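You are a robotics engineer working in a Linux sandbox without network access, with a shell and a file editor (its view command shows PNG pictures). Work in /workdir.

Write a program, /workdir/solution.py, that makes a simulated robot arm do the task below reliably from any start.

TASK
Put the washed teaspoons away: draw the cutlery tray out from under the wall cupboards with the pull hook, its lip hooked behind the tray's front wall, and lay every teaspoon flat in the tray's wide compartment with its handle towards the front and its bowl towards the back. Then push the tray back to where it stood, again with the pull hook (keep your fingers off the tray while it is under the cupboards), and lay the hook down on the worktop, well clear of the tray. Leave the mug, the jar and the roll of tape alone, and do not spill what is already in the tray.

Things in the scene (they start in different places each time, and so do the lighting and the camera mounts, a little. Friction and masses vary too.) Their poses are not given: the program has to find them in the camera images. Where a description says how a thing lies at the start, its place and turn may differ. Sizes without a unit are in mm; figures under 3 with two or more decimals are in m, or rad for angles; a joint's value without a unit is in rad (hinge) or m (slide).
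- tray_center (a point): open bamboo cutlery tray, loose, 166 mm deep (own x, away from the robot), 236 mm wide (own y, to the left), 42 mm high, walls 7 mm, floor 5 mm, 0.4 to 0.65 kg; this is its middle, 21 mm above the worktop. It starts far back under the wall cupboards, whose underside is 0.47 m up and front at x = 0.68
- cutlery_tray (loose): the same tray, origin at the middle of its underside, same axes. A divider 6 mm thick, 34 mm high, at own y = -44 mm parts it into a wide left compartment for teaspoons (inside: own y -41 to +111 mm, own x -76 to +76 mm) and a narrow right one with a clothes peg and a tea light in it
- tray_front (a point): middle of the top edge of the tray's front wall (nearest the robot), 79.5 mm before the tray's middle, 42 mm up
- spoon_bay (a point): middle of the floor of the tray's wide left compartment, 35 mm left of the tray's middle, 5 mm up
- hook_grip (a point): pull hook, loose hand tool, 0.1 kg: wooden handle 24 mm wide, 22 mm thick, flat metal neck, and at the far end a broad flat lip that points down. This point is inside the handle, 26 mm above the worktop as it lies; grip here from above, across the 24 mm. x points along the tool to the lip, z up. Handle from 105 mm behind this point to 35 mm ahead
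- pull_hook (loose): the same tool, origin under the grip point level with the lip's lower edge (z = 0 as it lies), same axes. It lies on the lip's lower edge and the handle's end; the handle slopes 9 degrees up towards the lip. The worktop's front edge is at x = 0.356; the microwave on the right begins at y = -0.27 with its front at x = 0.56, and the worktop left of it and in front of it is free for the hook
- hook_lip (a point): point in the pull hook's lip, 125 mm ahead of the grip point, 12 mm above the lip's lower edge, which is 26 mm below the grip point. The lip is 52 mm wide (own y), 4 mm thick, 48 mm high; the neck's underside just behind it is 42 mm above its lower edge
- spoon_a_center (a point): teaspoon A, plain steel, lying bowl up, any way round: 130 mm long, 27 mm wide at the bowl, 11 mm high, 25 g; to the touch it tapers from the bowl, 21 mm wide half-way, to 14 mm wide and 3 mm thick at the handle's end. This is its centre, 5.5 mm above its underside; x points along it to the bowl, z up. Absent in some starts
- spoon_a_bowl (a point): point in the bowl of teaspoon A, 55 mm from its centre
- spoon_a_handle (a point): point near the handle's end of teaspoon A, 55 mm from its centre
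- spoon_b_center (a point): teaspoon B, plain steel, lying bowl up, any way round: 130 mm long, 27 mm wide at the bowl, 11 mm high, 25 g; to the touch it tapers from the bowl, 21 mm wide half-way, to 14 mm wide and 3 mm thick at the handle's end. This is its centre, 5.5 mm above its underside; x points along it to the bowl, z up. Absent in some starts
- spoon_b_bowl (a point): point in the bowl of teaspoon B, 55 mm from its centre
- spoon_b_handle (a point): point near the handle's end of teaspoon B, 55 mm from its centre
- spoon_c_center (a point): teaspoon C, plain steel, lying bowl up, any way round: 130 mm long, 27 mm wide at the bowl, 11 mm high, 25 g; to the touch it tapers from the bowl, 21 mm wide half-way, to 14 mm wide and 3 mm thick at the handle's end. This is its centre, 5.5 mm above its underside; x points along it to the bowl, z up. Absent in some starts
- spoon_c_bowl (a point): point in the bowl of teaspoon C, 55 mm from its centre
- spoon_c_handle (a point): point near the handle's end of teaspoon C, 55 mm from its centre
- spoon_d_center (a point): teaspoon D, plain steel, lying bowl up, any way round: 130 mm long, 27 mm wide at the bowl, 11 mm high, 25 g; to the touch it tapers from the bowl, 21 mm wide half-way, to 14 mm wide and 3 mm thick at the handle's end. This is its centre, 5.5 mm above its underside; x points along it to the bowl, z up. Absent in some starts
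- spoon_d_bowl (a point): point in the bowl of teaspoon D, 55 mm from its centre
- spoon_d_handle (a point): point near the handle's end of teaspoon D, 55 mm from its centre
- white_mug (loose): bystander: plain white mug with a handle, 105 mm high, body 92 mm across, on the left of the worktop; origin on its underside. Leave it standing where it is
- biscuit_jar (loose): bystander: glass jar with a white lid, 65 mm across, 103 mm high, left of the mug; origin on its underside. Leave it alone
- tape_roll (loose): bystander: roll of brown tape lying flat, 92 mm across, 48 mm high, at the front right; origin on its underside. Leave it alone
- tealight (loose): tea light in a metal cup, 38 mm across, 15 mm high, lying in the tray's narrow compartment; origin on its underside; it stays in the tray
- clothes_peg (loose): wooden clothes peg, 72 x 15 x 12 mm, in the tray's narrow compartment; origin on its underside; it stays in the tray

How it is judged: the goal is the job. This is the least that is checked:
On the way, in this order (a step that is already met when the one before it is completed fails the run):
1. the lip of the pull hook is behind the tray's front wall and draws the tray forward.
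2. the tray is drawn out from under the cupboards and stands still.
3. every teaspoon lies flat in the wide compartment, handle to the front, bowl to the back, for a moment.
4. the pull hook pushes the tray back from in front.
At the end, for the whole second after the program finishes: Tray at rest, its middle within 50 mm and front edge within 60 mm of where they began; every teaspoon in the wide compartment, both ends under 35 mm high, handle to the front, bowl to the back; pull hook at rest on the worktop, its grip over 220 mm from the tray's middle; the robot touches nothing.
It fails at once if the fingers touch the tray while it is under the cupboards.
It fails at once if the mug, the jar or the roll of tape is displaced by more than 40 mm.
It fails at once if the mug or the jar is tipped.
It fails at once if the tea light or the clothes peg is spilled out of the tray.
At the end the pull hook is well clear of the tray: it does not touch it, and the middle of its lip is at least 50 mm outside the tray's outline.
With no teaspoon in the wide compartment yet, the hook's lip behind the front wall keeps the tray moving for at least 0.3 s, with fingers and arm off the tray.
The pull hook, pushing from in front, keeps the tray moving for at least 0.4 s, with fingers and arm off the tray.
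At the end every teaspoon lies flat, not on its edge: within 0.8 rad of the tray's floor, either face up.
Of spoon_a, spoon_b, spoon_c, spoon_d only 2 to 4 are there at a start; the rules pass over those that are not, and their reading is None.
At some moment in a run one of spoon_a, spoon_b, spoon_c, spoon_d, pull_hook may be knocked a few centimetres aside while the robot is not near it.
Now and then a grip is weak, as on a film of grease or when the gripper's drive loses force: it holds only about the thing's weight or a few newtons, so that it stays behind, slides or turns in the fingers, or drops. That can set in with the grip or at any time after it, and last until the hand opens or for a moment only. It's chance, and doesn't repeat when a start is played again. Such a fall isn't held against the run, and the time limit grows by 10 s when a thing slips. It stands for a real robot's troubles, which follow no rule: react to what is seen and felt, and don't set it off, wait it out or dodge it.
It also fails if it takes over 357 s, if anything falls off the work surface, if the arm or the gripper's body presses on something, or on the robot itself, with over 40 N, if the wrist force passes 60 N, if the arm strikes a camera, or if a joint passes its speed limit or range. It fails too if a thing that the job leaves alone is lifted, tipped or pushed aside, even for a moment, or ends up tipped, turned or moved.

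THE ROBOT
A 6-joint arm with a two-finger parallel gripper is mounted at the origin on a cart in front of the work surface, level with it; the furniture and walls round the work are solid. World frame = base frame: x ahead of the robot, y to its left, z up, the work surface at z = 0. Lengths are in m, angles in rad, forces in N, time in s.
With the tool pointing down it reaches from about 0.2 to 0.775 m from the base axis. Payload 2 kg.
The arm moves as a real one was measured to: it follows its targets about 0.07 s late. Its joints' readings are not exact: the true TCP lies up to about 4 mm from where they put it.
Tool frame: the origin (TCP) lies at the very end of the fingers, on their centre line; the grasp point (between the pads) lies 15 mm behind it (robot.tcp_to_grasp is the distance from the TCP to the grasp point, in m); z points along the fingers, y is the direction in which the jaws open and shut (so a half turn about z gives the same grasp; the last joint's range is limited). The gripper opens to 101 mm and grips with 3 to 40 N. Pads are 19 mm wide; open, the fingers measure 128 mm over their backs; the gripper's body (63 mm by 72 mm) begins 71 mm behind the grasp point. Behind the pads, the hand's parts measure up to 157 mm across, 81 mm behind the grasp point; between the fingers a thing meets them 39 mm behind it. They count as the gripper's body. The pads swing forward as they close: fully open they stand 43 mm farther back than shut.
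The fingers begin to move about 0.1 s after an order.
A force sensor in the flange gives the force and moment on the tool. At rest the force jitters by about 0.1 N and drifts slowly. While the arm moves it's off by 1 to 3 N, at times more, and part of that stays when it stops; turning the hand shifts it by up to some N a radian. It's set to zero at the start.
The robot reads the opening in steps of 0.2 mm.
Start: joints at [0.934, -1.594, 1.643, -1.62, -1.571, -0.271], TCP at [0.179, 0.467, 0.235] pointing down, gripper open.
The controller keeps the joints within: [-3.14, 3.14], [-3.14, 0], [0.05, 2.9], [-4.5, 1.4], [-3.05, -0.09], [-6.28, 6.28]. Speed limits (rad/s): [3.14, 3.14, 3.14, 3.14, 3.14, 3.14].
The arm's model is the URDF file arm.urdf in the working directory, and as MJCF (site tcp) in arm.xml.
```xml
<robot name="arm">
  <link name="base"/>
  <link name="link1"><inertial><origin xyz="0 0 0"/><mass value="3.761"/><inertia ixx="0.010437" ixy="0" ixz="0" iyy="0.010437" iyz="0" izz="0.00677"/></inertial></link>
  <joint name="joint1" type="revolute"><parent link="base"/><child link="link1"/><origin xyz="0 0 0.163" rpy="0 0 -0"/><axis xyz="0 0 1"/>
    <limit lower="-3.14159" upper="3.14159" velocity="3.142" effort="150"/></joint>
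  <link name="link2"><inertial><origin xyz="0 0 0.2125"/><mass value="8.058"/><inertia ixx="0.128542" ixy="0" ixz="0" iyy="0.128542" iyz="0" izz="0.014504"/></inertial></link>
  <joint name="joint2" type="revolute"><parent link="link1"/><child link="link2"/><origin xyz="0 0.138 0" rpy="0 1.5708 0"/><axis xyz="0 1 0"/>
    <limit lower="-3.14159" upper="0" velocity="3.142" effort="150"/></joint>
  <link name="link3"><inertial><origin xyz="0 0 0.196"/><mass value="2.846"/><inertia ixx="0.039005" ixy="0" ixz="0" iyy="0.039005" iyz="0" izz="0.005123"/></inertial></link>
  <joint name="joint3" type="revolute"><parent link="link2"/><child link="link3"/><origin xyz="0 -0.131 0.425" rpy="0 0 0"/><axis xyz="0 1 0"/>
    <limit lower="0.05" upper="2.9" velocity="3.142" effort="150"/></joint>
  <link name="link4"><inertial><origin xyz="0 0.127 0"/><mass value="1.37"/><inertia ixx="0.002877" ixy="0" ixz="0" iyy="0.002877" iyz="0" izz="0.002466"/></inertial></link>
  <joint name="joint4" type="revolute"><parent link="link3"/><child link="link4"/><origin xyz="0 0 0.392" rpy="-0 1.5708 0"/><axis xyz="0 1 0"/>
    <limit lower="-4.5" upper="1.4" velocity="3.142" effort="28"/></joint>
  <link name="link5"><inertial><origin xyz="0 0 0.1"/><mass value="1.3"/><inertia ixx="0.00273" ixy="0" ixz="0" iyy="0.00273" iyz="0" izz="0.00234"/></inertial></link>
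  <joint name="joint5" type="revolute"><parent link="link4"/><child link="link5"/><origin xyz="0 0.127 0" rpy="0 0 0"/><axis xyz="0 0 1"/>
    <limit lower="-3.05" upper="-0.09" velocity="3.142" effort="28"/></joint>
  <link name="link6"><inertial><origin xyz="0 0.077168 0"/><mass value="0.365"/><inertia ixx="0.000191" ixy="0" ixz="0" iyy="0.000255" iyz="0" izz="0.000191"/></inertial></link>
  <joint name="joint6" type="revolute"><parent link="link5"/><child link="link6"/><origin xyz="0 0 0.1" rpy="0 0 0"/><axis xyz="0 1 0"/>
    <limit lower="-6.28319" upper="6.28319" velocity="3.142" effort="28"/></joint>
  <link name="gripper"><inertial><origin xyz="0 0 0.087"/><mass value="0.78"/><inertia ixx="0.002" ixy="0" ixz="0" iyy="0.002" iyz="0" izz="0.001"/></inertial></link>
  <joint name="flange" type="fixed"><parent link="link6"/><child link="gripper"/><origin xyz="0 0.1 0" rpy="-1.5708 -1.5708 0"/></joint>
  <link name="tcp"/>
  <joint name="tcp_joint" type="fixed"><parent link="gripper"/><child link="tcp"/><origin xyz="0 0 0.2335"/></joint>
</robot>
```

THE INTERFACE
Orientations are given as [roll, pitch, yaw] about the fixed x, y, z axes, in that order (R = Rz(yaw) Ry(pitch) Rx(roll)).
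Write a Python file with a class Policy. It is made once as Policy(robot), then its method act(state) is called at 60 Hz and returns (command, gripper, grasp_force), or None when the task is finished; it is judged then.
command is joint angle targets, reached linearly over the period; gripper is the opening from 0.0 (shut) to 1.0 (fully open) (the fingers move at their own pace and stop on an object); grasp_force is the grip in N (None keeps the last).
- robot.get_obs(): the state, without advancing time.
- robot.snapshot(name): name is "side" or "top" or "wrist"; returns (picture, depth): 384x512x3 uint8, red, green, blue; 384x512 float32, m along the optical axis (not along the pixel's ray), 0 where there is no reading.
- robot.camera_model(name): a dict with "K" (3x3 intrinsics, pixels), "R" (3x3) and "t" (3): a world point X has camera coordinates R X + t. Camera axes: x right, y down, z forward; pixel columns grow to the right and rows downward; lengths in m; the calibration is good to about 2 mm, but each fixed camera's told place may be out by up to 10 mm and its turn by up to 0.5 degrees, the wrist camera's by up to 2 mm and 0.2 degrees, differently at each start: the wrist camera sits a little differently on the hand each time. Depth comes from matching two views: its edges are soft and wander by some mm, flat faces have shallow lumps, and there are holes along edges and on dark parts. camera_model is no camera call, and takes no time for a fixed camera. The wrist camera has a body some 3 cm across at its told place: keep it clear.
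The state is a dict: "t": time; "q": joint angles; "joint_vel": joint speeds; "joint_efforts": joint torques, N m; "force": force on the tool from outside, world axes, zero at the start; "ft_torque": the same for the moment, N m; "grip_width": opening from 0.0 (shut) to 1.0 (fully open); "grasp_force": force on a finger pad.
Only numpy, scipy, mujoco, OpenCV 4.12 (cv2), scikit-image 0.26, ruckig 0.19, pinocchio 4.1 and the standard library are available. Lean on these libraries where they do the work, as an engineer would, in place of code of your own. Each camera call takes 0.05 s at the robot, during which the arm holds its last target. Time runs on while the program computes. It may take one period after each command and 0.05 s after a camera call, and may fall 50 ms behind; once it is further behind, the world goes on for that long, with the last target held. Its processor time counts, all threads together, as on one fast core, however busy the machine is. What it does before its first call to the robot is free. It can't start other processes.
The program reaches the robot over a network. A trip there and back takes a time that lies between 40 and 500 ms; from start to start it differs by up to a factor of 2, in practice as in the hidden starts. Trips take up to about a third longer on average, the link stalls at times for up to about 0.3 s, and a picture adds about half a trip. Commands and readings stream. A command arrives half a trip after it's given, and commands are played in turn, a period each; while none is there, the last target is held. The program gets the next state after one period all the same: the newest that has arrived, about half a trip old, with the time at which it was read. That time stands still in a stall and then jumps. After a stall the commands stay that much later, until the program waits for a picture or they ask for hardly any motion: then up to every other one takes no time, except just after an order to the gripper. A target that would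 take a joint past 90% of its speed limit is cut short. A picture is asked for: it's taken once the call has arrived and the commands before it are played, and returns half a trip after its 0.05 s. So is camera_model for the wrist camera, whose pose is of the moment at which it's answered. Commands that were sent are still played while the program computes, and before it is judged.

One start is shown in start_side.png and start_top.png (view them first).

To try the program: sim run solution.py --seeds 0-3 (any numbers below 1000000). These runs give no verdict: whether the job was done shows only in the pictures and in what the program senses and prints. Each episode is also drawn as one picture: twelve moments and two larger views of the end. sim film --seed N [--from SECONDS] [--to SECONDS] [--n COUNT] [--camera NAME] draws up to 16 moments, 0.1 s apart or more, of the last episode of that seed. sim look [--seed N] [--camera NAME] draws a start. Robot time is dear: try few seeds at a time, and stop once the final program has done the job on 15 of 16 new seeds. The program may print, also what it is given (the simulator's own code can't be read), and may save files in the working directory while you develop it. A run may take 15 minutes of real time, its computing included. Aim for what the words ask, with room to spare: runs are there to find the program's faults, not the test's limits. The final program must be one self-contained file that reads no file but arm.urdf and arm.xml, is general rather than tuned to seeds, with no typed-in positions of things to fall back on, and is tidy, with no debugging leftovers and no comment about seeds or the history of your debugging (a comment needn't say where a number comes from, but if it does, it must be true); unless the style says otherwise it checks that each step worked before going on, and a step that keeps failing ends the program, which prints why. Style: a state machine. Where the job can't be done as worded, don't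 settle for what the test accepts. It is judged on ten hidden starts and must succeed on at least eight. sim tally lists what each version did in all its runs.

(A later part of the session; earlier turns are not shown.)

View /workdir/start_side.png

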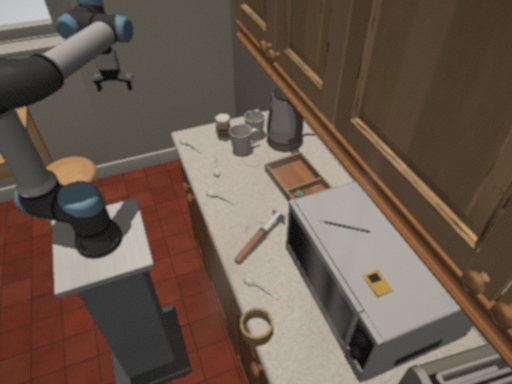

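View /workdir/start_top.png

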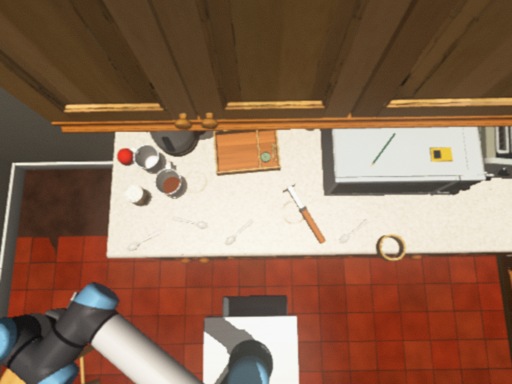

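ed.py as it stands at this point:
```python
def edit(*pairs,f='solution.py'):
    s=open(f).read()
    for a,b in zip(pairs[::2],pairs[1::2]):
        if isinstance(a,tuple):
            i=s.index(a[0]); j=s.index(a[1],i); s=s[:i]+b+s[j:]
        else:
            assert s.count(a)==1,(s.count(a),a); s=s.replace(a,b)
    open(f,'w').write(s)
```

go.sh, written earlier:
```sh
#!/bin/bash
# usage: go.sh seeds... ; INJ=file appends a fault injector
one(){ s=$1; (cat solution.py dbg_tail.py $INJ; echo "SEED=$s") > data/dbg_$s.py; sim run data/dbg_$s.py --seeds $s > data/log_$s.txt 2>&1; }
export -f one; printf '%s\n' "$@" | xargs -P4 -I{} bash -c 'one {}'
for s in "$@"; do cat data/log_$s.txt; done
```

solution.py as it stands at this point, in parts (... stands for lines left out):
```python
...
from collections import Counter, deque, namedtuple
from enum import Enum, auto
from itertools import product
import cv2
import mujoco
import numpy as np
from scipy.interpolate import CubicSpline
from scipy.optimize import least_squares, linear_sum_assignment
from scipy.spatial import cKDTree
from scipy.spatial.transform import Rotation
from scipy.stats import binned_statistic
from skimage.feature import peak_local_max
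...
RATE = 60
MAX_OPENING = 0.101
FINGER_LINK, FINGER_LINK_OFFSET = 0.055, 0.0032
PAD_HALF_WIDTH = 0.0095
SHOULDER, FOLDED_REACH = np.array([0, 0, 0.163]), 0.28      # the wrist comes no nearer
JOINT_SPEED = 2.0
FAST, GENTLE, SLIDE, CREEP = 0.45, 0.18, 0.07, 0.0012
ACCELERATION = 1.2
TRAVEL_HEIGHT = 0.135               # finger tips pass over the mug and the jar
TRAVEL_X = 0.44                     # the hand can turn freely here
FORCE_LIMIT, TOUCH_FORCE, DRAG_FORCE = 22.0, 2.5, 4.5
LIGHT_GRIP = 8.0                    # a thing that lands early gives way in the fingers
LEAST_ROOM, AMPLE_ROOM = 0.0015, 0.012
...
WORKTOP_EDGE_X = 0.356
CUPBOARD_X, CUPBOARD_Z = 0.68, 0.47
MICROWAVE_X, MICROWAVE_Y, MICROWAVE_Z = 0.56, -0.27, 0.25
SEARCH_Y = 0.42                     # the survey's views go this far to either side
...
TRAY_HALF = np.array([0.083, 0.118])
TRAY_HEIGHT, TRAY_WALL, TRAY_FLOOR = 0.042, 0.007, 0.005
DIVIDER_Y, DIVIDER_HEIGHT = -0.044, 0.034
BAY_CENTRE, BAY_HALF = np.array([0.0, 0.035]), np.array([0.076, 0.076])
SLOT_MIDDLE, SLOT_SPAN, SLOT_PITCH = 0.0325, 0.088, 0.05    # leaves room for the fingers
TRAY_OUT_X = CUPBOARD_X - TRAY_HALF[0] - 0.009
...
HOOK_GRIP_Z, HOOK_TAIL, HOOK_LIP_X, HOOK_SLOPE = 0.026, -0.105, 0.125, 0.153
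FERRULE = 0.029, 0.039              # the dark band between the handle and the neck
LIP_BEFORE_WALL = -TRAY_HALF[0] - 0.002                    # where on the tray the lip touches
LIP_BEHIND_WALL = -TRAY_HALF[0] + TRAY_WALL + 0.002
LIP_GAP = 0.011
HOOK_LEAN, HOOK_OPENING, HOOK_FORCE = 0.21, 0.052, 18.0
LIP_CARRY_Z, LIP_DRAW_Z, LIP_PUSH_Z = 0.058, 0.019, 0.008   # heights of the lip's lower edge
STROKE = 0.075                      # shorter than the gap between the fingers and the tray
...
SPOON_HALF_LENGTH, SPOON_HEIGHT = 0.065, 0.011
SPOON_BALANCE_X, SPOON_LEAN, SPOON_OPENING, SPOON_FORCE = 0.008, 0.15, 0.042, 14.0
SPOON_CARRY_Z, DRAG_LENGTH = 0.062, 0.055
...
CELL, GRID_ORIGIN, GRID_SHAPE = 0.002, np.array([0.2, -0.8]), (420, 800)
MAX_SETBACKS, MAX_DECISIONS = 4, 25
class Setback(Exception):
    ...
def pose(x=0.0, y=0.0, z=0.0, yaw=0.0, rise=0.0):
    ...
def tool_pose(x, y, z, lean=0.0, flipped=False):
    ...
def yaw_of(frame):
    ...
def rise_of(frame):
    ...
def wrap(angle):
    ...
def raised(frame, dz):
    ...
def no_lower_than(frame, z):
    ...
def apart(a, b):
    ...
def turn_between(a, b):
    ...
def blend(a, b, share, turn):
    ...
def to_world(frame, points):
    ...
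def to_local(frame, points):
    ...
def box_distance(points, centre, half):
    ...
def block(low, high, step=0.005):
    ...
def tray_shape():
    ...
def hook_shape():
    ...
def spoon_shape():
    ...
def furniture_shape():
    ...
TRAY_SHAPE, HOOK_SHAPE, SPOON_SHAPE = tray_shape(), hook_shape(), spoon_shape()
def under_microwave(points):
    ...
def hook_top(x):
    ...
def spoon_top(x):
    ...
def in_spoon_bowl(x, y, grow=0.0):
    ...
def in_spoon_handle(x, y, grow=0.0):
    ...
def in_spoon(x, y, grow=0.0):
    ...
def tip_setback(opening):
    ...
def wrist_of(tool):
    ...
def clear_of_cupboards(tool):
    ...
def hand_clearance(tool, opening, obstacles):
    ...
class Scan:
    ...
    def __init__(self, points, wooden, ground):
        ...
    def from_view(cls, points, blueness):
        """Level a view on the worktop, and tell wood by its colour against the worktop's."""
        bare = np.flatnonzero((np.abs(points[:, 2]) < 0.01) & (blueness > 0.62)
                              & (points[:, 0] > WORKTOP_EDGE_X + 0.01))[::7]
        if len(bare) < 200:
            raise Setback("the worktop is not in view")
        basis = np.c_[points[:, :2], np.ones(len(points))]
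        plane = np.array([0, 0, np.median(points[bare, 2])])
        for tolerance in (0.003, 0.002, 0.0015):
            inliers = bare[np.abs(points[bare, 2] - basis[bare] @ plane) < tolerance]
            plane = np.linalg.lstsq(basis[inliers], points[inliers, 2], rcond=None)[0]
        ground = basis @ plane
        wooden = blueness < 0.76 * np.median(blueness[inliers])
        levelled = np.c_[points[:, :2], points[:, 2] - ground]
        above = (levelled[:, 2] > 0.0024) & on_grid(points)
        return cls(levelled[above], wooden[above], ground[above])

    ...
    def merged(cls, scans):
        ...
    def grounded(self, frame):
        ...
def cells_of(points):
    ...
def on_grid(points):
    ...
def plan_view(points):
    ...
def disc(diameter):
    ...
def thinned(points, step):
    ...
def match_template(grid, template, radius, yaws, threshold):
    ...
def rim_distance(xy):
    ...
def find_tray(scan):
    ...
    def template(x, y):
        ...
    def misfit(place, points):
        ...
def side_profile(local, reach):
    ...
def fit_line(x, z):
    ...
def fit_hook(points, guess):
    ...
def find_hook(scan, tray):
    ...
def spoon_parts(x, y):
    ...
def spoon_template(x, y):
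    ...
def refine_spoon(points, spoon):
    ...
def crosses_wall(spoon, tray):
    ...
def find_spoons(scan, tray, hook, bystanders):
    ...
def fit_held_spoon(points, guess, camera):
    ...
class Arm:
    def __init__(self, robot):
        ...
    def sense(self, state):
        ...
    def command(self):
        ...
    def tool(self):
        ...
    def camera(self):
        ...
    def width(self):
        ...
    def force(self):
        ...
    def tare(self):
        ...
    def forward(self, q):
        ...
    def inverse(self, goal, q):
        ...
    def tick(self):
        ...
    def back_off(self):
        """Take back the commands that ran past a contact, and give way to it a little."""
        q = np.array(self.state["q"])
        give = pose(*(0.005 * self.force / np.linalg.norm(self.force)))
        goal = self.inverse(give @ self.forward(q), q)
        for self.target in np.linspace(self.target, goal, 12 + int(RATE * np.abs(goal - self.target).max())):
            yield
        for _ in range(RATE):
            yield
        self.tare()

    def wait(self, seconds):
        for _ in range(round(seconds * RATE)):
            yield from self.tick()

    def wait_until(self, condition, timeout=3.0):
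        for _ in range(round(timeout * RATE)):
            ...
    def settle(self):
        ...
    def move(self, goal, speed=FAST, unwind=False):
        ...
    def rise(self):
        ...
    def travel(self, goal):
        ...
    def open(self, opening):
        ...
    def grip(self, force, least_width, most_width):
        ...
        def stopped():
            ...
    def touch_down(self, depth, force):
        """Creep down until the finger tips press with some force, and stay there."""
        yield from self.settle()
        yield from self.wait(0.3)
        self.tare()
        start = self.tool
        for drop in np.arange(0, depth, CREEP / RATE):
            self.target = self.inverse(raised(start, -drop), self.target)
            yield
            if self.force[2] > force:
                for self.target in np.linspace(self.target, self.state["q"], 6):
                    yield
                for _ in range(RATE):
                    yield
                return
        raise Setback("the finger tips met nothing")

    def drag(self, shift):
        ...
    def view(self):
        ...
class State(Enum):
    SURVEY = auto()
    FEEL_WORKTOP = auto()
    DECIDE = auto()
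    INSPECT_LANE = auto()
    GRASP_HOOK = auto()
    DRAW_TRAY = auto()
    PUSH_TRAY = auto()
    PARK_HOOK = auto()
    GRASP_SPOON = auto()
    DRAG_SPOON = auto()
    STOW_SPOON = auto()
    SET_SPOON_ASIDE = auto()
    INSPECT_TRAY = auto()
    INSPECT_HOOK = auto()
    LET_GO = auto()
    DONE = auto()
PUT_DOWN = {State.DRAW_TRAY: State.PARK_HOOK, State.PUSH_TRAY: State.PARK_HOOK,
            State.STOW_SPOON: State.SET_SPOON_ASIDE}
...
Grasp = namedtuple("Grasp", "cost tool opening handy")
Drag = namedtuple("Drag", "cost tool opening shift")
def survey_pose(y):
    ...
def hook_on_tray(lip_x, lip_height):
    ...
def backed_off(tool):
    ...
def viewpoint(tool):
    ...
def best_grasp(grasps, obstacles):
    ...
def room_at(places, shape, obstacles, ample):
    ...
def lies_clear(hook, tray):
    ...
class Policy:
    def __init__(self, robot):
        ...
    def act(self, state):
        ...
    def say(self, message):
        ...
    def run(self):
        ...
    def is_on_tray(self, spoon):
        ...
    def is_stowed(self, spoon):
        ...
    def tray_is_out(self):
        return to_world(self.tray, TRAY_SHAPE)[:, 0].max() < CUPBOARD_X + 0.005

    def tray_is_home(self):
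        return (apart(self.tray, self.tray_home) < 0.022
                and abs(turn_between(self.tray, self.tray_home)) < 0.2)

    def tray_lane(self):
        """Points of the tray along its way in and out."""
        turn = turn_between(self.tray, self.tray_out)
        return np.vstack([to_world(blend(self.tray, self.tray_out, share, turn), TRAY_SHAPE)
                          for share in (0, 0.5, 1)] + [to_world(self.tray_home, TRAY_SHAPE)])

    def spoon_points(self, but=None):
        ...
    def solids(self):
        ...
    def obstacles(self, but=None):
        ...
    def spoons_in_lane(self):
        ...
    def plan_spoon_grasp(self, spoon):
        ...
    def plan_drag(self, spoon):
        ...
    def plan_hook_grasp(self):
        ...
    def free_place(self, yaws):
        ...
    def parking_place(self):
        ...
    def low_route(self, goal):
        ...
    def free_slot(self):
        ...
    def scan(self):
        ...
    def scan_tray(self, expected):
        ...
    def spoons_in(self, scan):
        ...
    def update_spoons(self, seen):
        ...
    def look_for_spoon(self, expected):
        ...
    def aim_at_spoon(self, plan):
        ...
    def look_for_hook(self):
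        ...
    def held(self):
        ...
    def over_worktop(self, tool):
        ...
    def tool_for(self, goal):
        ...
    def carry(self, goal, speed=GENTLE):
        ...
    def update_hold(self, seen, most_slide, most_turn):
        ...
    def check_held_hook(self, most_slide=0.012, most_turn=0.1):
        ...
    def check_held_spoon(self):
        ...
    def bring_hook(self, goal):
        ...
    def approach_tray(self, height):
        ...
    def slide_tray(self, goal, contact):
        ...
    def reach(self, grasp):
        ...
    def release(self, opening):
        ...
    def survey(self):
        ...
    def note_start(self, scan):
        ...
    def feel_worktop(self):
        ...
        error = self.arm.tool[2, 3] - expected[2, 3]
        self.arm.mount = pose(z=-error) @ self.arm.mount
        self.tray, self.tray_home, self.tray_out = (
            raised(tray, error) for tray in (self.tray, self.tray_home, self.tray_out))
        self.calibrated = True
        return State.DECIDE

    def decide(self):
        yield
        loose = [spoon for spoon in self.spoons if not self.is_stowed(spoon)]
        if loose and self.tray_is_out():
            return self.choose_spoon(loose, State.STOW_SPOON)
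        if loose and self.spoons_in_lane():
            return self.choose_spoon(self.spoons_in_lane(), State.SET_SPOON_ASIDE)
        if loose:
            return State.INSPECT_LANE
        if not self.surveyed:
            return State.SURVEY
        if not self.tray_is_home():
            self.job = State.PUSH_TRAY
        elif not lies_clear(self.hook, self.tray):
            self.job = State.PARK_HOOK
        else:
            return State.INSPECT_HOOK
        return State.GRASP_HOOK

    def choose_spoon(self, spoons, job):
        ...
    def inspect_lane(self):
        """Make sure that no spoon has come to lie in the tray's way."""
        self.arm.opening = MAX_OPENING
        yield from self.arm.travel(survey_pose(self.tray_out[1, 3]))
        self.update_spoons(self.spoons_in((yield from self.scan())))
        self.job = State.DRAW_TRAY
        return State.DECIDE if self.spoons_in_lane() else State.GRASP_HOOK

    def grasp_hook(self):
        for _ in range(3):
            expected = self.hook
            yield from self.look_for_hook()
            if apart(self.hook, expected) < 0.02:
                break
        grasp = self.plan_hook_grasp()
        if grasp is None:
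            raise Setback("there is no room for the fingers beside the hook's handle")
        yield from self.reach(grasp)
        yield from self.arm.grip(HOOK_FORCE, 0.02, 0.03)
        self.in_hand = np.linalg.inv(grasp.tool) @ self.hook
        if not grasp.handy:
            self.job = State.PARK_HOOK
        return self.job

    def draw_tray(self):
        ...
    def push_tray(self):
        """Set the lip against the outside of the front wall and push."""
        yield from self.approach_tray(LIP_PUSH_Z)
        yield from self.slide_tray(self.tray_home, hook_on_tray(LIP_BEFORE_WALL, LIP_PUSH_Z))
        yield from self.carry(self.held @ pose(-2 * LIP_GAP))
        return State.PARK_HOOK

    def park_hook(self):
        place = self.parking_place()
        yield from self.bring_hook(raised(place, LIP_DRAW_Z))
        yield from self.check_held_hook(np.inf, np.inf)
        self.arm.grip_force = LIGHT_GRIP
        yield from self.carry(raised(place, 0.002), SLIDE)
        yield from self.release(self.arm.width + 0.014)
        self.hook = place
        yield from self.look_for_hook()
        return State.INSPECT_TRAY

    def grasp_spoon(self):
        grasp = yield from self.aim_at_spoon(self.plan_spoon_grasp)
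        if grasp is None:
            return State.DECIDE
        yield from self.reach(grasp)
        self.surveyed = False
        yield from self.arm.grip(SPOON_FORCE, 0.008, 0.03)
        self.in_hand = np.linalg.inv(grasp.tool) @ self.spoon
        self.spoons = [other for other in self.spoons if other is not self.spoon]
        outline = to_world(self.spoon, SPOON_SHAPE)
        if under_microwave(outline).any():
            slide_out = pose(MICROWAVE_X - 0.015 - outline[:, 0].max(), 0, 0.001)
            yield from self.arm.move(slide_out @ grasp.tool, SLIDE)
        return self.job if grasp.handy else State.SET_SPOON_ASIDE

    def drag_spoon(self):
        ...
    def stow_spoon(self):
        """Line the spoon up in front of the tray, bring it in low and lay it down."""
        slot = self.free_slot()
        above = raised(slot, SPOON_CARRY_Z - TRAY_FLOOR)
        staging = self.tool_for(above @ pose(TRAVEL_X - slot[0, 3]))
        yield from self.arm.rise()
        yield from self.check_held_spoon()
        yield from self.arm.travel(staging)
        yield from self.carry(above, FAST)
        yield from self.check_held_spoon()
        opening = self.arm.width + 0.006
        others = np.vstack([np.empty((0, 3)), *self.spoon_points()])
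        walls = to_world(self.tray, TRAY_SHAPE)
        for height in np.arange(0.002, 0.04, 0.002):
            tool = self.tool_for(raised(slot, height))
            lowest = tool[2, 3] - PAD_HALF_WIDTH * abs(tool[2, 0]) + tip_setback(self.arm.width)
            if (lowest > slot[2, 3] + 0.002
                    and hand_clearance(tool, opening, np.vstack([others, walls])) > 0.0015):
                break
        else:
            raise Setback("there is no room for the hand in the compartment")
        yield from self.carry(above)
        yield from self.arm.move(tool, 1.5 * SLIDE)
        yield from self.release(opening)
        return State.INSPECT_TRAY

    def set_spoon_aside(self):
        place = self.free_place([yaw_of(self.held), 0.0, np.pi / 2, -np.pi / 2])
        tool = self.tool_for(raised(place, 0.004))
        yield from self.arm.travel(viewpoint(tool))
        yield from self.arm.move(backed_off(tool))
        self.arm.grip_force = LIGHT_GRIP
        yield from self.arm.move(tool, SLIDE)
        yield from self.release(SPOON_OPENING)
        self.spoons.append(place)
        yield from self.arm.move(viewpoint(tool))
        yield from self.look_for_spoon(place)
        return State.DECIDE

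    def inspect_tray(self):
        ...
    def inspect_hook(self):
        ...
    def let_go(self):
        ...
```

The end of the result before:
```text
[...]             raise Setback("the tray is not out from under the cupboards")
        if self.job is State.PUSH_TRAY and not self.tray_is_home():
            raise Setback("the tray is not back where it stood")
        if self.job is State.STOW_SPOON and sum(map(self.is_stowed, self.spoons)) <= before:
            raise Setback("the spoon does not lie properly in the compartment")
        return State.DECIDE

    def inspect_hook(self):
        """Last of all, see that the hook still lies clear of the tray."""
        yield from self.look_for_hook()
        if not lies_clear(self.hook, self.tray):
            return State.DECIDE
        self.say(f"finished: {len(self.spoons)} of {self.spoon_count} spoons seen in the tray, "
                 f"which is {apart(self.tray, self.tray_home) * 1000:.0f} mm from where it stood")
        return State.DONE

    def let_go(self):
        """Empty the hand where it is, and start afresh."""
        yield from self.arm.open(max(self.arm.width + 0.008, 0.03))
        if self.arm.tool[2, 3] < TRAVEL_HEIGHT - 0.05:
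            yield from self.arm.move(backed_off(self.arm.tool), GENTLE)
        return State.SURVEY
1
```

```bash
cd /workdir; python - <<'E'
from ed import edit
edit(
"0.76 * np.median","0.78 * np.median",
("        goal = self.inverse(give @","        self.tare()"),"        yield from self.retreat(self.inverse(give @ self.forward(q), q))\n",
"    def wait(self, seconds):",'''    def retreat(self, q):
        """Return to nearby joint angles and let the readings catch up, whatever the force."""
        for target in np.linspace(self.target, q, 8 + int(RATE * np.abs(q - self.target).max())):
            self.target = target
            yield
        for _ in range(RATE):
            yield

    def wait(self, seconds):''',
("                for self.target in np.linspace(self.target, self.state","                return\n        raise Setback(\"the finger tips"),"                yield from self.retreat(np.array(self.state[\"q\"]))\n",
"""        if loose and self.tray_is_out():
""","""        if loose and self.tray_is_out():
            if self.hook_bars_tray():
                self.job = State.PARK_HOOK
                return State.GRASP_HOOK
""",
"    def tray_lane(self):",'''    def hook_bars_tray(self):
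        """Whether the hook lies in the tray or before it, where the spoons are brought in."""
        local = to_local(self.tray, to_world(self.hook, HOOK_SHAPE))
        return np.any(np.abs(local[:, 1] - BAY_CENTRE[1]) < BAY_HALF[1] + 0.05)

    def tray_lane(self):''',
"np.vstack([others, walls])) > 0.0015","np.vstack([others, walls])) > LEAST_ROOM",
"    def decide(self):\n",'    def decide(self):\n        """Choose the next job from what was last seen."""\n',
"    def grasp_hook(self):\n",'    def grasp_hook(self):\n        """Find the hook from close by and grip its handle."""\n',
"    def park_hook(self):\n",'    def park_hook(self):\n        """Lay the hook down beside the tray\'s lane and see that it lies there."""\n',
"    def grasp_spoon(self):\n",'    def grasp_spoon(self):\n        """Grip the chosen spoon; one that is partly under the microwave is slid out."""\n',
"    def set_spoon_aside(self):\n",'    def set_spoon_aside(self):\n        """Lay the held spoon on a free part of the worktop and see that it lies there."""\n',
)
edit(("FAULTS={","_fs="),"""FAULTS={14:[('PARK_HOOK',1,0,1.2)],18:[('DRAW_TRAY',1,6.5,2.2)]}
SLOTS={14:{1:pose(-.1,.0,.04,1.57)}}
""",f='inj.py')
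E
awk 'length>110{print FNR": "$0}' solution.py; python -m pyflakes solution.py; INJ=inj.py ./go.sh 8 14 18 | cut -c1-230
```

```text
963:                   product(WORKTOP_EDGE_X + np.arange(0.07, 0.16, 0.02), np.arange(-SEARCH_Y, SEARCH_Y, 0.02), yaws)]
seed 8: ran (157.91 s, 4.93 s of it while the program computed)
  peaks (forces smoothed over 0.04 s; joint_speed as a share of its limit): {'wrist_N': 7.38, 'joint_speed': 0.61}
  printed:
     18.0 s  SURVEY F6 tray (742.3 -7.6 4.2 y3.3 r0.0) hook (485.9 -166.0 30.5 y-3.3 r-0.2) spoons (413.6 366.3 4.4 y94.0 r0.0) (481.9 -396.6 3.9 y61.1 r0.0) (511.0 237.3 4.1 y-100.5 r0.0) 
     32.7 s  FEEL_WORKTOP F7 2.6 
     35.2 s  INSPECT_LANE F3  
     38.9 s  GRASP_HOOK F3 w=23.7 f=16.4 (4.2 -0.0 -19.6 y-0.0 r12.0) 
     49.9 s  DRAW_TRAY F3  [2.5 -0.2 r0.0] [-0.5 -0.1 r0.0] [-0.5 -0.1 r0.0] [2.5 0.4 r-0.0] [-0.5 -0.1 r-0.0] [-0.5 -0.1 r-0.0]
     57.1 s  PARK_HOOK F3 (470.7 -195.0 28.2 y-0.2 r-0.0) [-0.5 -0.1 r0.0]
     59.3 s  INSPECT_TRAY F2 tray (587.5 -11.8 1.8 y-0.1 r0.0) in:  n=3 
     66.9 s  GRASP_SPOON F10 w=21.5 f=12.7 (8.0 0.0 0.9 y0.0 r8.6) 
     75.2 s  STOW_SPOON F9  [-1.0 -1.0 r0.9] [0.0 -0.0 r0.0]
     77.9 s  INSPECT_TRAY F3 tray (587.6 -12.0 1.8 y-0.1 r0.0) in: (0.7 -11.2 4.9 y0.1 r-0.1) n=3 
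     83.5 s  GRASP_SPOON F9 w=21.7 f=12.5 (8.0 -0.0 0.9 y180.0 r-8.6) 
     91.5 s  STOW_SPOON F5  [2.2 -0.8 r-0.1] [-4.8 0.0 r1.0]
     99.2 s  INSPECT_TRAY F11 tray (587.5 -11.9 1.8 y0.0 r0.0) in: (0.3 -11.1 4.7 y-0.4 r0.1) (1.5 76.4 5.0 y0.8 r-0.1) n=3 
    104.6 s  GRASP_SPOON F8 w=21.5 f=12.5 (8.0 0.0 0.9 y0.0 r8.6) 
    111.5 s  STOW_SPOON F9  [-0.3 -0.7 r1.0] [0.6 -0.0 r0.1]
    114.1 s  INSPECT_TRAY F3 tray (587.7 -11.9 1.8 y0.1 r0.0) in: (0.8 32.8 5.1 y0.3 r-0.3) (0.1 -11.1 4.9 y-0.1 r-0.0) (1.8 76.4 5.1 y0.8 r-0.2) n=3 
    129.4 s  SURVEY F4 tray (587.4 -12.0 1.7 y-0.1 r0.0) hook (472.5 -193.5 28.6 y0.2 r-0.2) spoons (588.2 65.0 6.7 y1.2 r-0.1) (587.3 20.7 6.6 y1.3 r0.0) (587.4 -23.0 6.5 y0.7 r-0.0) 
    134.1 s  GRASP_HOOK F2 w=23.7 f=16.2 (4.2 -0.0 -19.6 y0.0 r12.0) 
    144.8 s  PUSH_TRAY F4  [-0.5 -0.7 r0.1] [-0.5 -0.0 r-0.0] [-0.5 -0.1 r0.0] [2.5 0.4 r0.0] [-0.5 -0.1 r0.0]
    150.5 s  PARK_HOOK F4 (471.0 -195.0 28.3 y0.1 r0.0) [-0.5 -0.1 r-0.1]
    153.7 s  INSPECT_TRAY F4 tray (740.6 -7.5 2.1 y3.5 r0.0) in: (2.5 76.7 5.2 y0.8 r-0.1) (1.9 32.9 5.3 y0.2 r-0.2) (1.4 -11.0 4.7 y-0.2 r-0.2) n=3 
    156.5 s  finished: 3 of 3 spoons seen in the tray, which is 2 mm from where it stood
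    156.5 s  INSPECT_HOOK F3  
seed 8 drawn, picture: /workdir/pics/film_45_8.png
1 run
seed 14: ran (221.92 s, 8.33 s of it while the program computed)
  peaks (forces smoothed over 0.04 s; joint_speed as a share of its limit): {'wrist_N': 7.72, 'joint_speed': 0.63}
  printed:
     18.6 s  SURVEY F3 tray (784.5 11.1 1.8 y4.5 r0.0) hook (521.1 -175.2 27.9 y13.8 r-0.1) spoons (431.1 367.6 1.9 y67.3 r0.0) (514.7 266.7 1.1 y-172.0 r0.0) 
     31.9 s  FEEL_WORKTOP F7 0.4 
     34.8 s  INSPECT_LANE F3  
     38.9 s  GRASP_HOOK F3 w=23.7 f=16.5 (4.2 0.0 -19.6 y-0.0 r12.0) 
     52.3 s  DRAW_TRAY F3  [-0.5 0.6 r0.3] [-0.5 -0.0 r-0.0] [-0.5 -0.1 r0.0] [-0.5 -0.0 r0.0] [-0.5 -0.1 r0.0] [2.5 0.4 r-0.0]
     53.9 s  PARK_HOOK failed: it slipped out of the fingers
     55.0 s  LET_GO F3  
     70.2 s  SURVEY F4 tray (590.1 -24.4 1.2 y-0.1 r0.0) hook (390.0 -13.0 21.7 y0.7 r4.9) spoons (431.3 367.6 1.5 y67.2 r0.0) (515.0 266.7 0.9 y-172.0 r0.0) 
     74.9 s  GRASP_HOOK F4 w=23.5 f=17.2 (4.6 0.0 -15.2 y-0.0 r12.0) 
     82.9 s  PARK_HOOK F3 (473.3 -204.8 28.3 y0.3 r-0.1) [2.5 0.8 r0.1]
     85.2 s  INSPECT_TRAY F3 tray (590.2 -24.0 1.3 y0.1 r0.0) in:  n=2 
     94.0 s  GRASP_SPOON F7 w=21.5 f=12.6 (8.0 -0.0 0.9 y0.0 r8.6) 
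    104.7 s  STOW_SPOON F4  [-2.2 0.0 r1.0] [0.3 -0.2 r-0.2]
    109.0 s  INSPECT_TRAY failed: the spoon does not lie properly in the compartment
    112.4 s  LET_GO F0  
    127.4 s  SURVEY F5 tray (590.1 -24.4 1.2 y0.0 r0.0) hook (473.4 -204.2 28.0 y0.4 r-0.2) spoons (430.9 367.0 1.6 y67.0 r0.0) (490.1 -15.8 0.8 y90.6 r0.0) 
    133.9 s  GRASP_SPOON F5 w=21.5 f=12.6 (8.0 -0.0 0.9 y-0.0 r8.6) 
    140.9 s  STOW_SPOON F4  [-1.3 0.0 r0.9] [0.5 0.1 r0.2]
    143.6 s  INSPECT_TRAY F4 tray (590.0 -24.3 1.2 y0.0 r0.0) in: (-101.0 9.3 -0.1 y90.7 r0.0) (0.4 7.5 5.1 y0.1 r-0.1) n=2 
    159.3 s  DRAG_SPOON F8  
    164.4 s  GRASP_SPOON F7 w=21.5 f=12.7 (8.0 0.0 0.9 y0.0 r8.6) 
    171.9 s  STOW_SPOON F5  [-1.9 0.1 r0.9] [-0.2 -0.0 r0.1]
    174.7 s  INSPECT_TRAY F3 tray (590.1 -24.2 1.3 y0.0 r0.0) in: (1.7 57.6 5.3 y0.6 r0.1) (0.3 7.3 5.0 y0.1 r-0.1) n=2 
    190.5 s  SURVEY F5 tray (590.1 -24.1 1.2 y0.0 r0.0) hook (472.4 -204.2 27.8 y0.5 r-0.2) spoons (589.6 -16.9 5.9 y1.0 r-0.1) (591.5 33.3 6.3 y1.4 r-0.1) 
    195.2 s  GRASP_HOOK F3 w=23.7 f=16.5 (4.2 0.0 -19.6 y0.0 r12.0) 
    207.3 s  PUSH_TRAY F3  [-0.5 0.6 r0.2] [-0.5 -0.1 r0.0] [2.5 0.3 r0.0] [-0.5 -0.1 r0.0] [-0.5 -0.1 r0.0]
    213.6 s  PARK_HOOK F4 (473.0 -205.0 28.4 y-0.4 r-0.0) [-0.5 -0.1 r-0.0]
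    217.3 s  INSPECT_TRAY F2 tray (784.0 9.8 1.5 y4.6 r0.0) in: (3.3 57.8 5.6 y0.7 r-0.1) (0.4 7.7 5.0 y0.2 r-0.1) n=2 
    220.5 s  finished: 2 of 2 spoons seen in the tray, which is 1 mm from where it stood
    220.5 s  INSPECT_HOOK F3  
seed 14 drawn, picture: /workdir/pics/film_44_14.png
1 run
seed 18: ran (209.07 s, 6.21 s of it while the program computed)
  peaks (forces smoothed over 0.04 s; joint_speed as a share of its limit): {'wrist_N': 6.87, 'joint_speed': 0.61}
  printed:
     17.7 s  SURVEY F5 tray (749.6 25.6 4.9 y-6.4 r0.0) hook (512.1 -121.3 31.4 y-14.2 r-0.1) spoons (480.4 -341.5 4.7 y-25.6 r0.0) (461.8 210.6 4.7 y-115.5 r0.0) (474.7 16.8 4.5 y-48.9 r0.0) 
     33.3 s  FEEL_WORKTOP F8 3.7 
     39.6 s  GRASP_SPOON F5 w=21.5 f=12.8 (8.0 0.0 0.9 y0.0 r8.6) 
     46.5 s  SET_SPOON_ASIDE F6  
     48.6 s  INSPECT_LANE F4  
     52.6 s  GRASP_HOOK F3 w=23.7 f=16.5 (4.2 -0.0 -19.6 y-0.0 r12.0) 
     60.6 s  DRAW_TRAY failed: it slid 44 mm and turned 2 degrees in the fingers
     68.2 s  PARK_HOOK F3 (470.7 -179.2 28.0 y0.4 r-0.0) [2.5 -0.3 r0.0] [-0.5 -0.1 r0.0] [-0.5 -0.0 r-0.0] [41.5 -16.0 r1.5] [2.5 -2.2 r-1.2]
     70.6 s  INSPECT_TRAY F2 tray (738.1 26.4 1.8 y-6.0 r0.0) in:  n=3 
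     72.4 s  INSPECT_LANE F3  
     76.6 s  GRASP_HOOK F3 w=23.7 f=16.5 (4.2 0.0 -19.6 y0.0 r12.0) 
     89.2 s  DRAW_TRAY F3  [2.5 -0.2 r0.1] [-0.5 -0.0 r-0.0] [-0.5 -0.1 r0.0] [-0.5 -0.0 r-0.0] [2.5 0.4 r-0.0] [-0.5 -0.1 r0.1]
     96.7 s  PARK_HOOK F3 (470.3 -180.5 28.1 y-0.1 r-0.1) [-0.5 -0.1 r-0.1]
     98.9 s  INSPECT_TRAY F3 tray (587.0 35.0 1.7 y0.0 r0.0) in:  n=3 
    106.1 s  GRASP_SPOON F5 w=21.5 f=12.8 (8.0 -0.0 0.9 y-0.0 r8.6) 
    114.1 s  STOW_SPOON F6  [-1.5 -1.0 r0.6] [0.1 -0.0 r-0.0]
    116.7 s  INSPECT_TRAY F3 tray (587.1 34.9 1.6 y0.1 r0.0) in: (1.3 -11.4 4.8 y-0.7 r-0.1) n=3 
    124.9 s  GRASP_SPOON F5 w=21.7 f=12.6 (8.0 0.0 0.9 y180.0 r-8.6) 
    137.8 s  STOW_SPOON F4  [-2.3 -1.2 r0.7] [-0.1 0.0 r0.1]
    145.4 s  INSPECT_TRAY F6 tray (587.0 35.0 1.7 y0.1 r0.0) in: (0.6 76.1 5.1 y1.2 r-0.0) (1.5 -11.3 4.9 y-0.9 r-0.2) n=3 
    150.9 s  GRASP_SPOON F4 w=21.5 f=12.7 (8.0 -0.0 0.9 y-0.0 r8.6) 
    157.5 s  STOW_SPOON F6  [-1.5 -0.8 r1.3] [0.1 -0.0 r-0.1]
    160.5 s  INSPECT_TRAY F2 tray (586.9 34.9 1.6 y0.1 r0.0) in: (1.6 -11.2 4.8 y-0.7 r-0.2) (0.4 76.0 5.1 y1.1 r-0.0) (1.4 32.3 5.0 y0.5 r-0.1) n=3 
    179.0 s  SURVEY F6 tray (587.2 34.9 1.8 y0.1 r0.0) hook (470.2 -178.7 27.8 y0.7 r-0.1) spoons (587.5 23.5 6.4 y0.5 r-0.1) (587.7 67.4 6.5 y0.9 r-0.0) (586.7 111.2 6.7 y1.7 r0.0) 
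    183.8 s  GRASP_HOOK F3 w=23.7 f=16.4 (4.2 -0.0 -19.6 y0.0 r12.0) 
    195.3 s  PUSH_TRAY F4  [2.5 -0.2 r0.1] [-0.5 -0.0 r-0.0] [-0.5 -0.1 r0.0] [1.0 0.2 r0.1] [-0.5 -0.1 r-0.0]
    201.7 s  PARK_HOOK F4 (472.2 -180.3 28.2 y0.4 r-0.0) [-0.5 -0.1 r-0.1]
    204.8 s  INSPECT_TRAY F2 tray (749.2 25.7 1.9 y-6.2 r0.0) in: (1.7 76.4 5.4 y1.1 r-0.2) (2.9 32.5 5.1 y0.5 r-0.2) (2.1 -10.9 4.7 y-0.6 r-0.3) n=3 
    207.7 s  finished: 3 of 3 spoons seen in the tray, which is 0 mm from where it stood
    207.7 s  INSPECT_HOOK F2  
seed 18 drawn, picture: /workdir/pics/film_43_18.png
1 run
```

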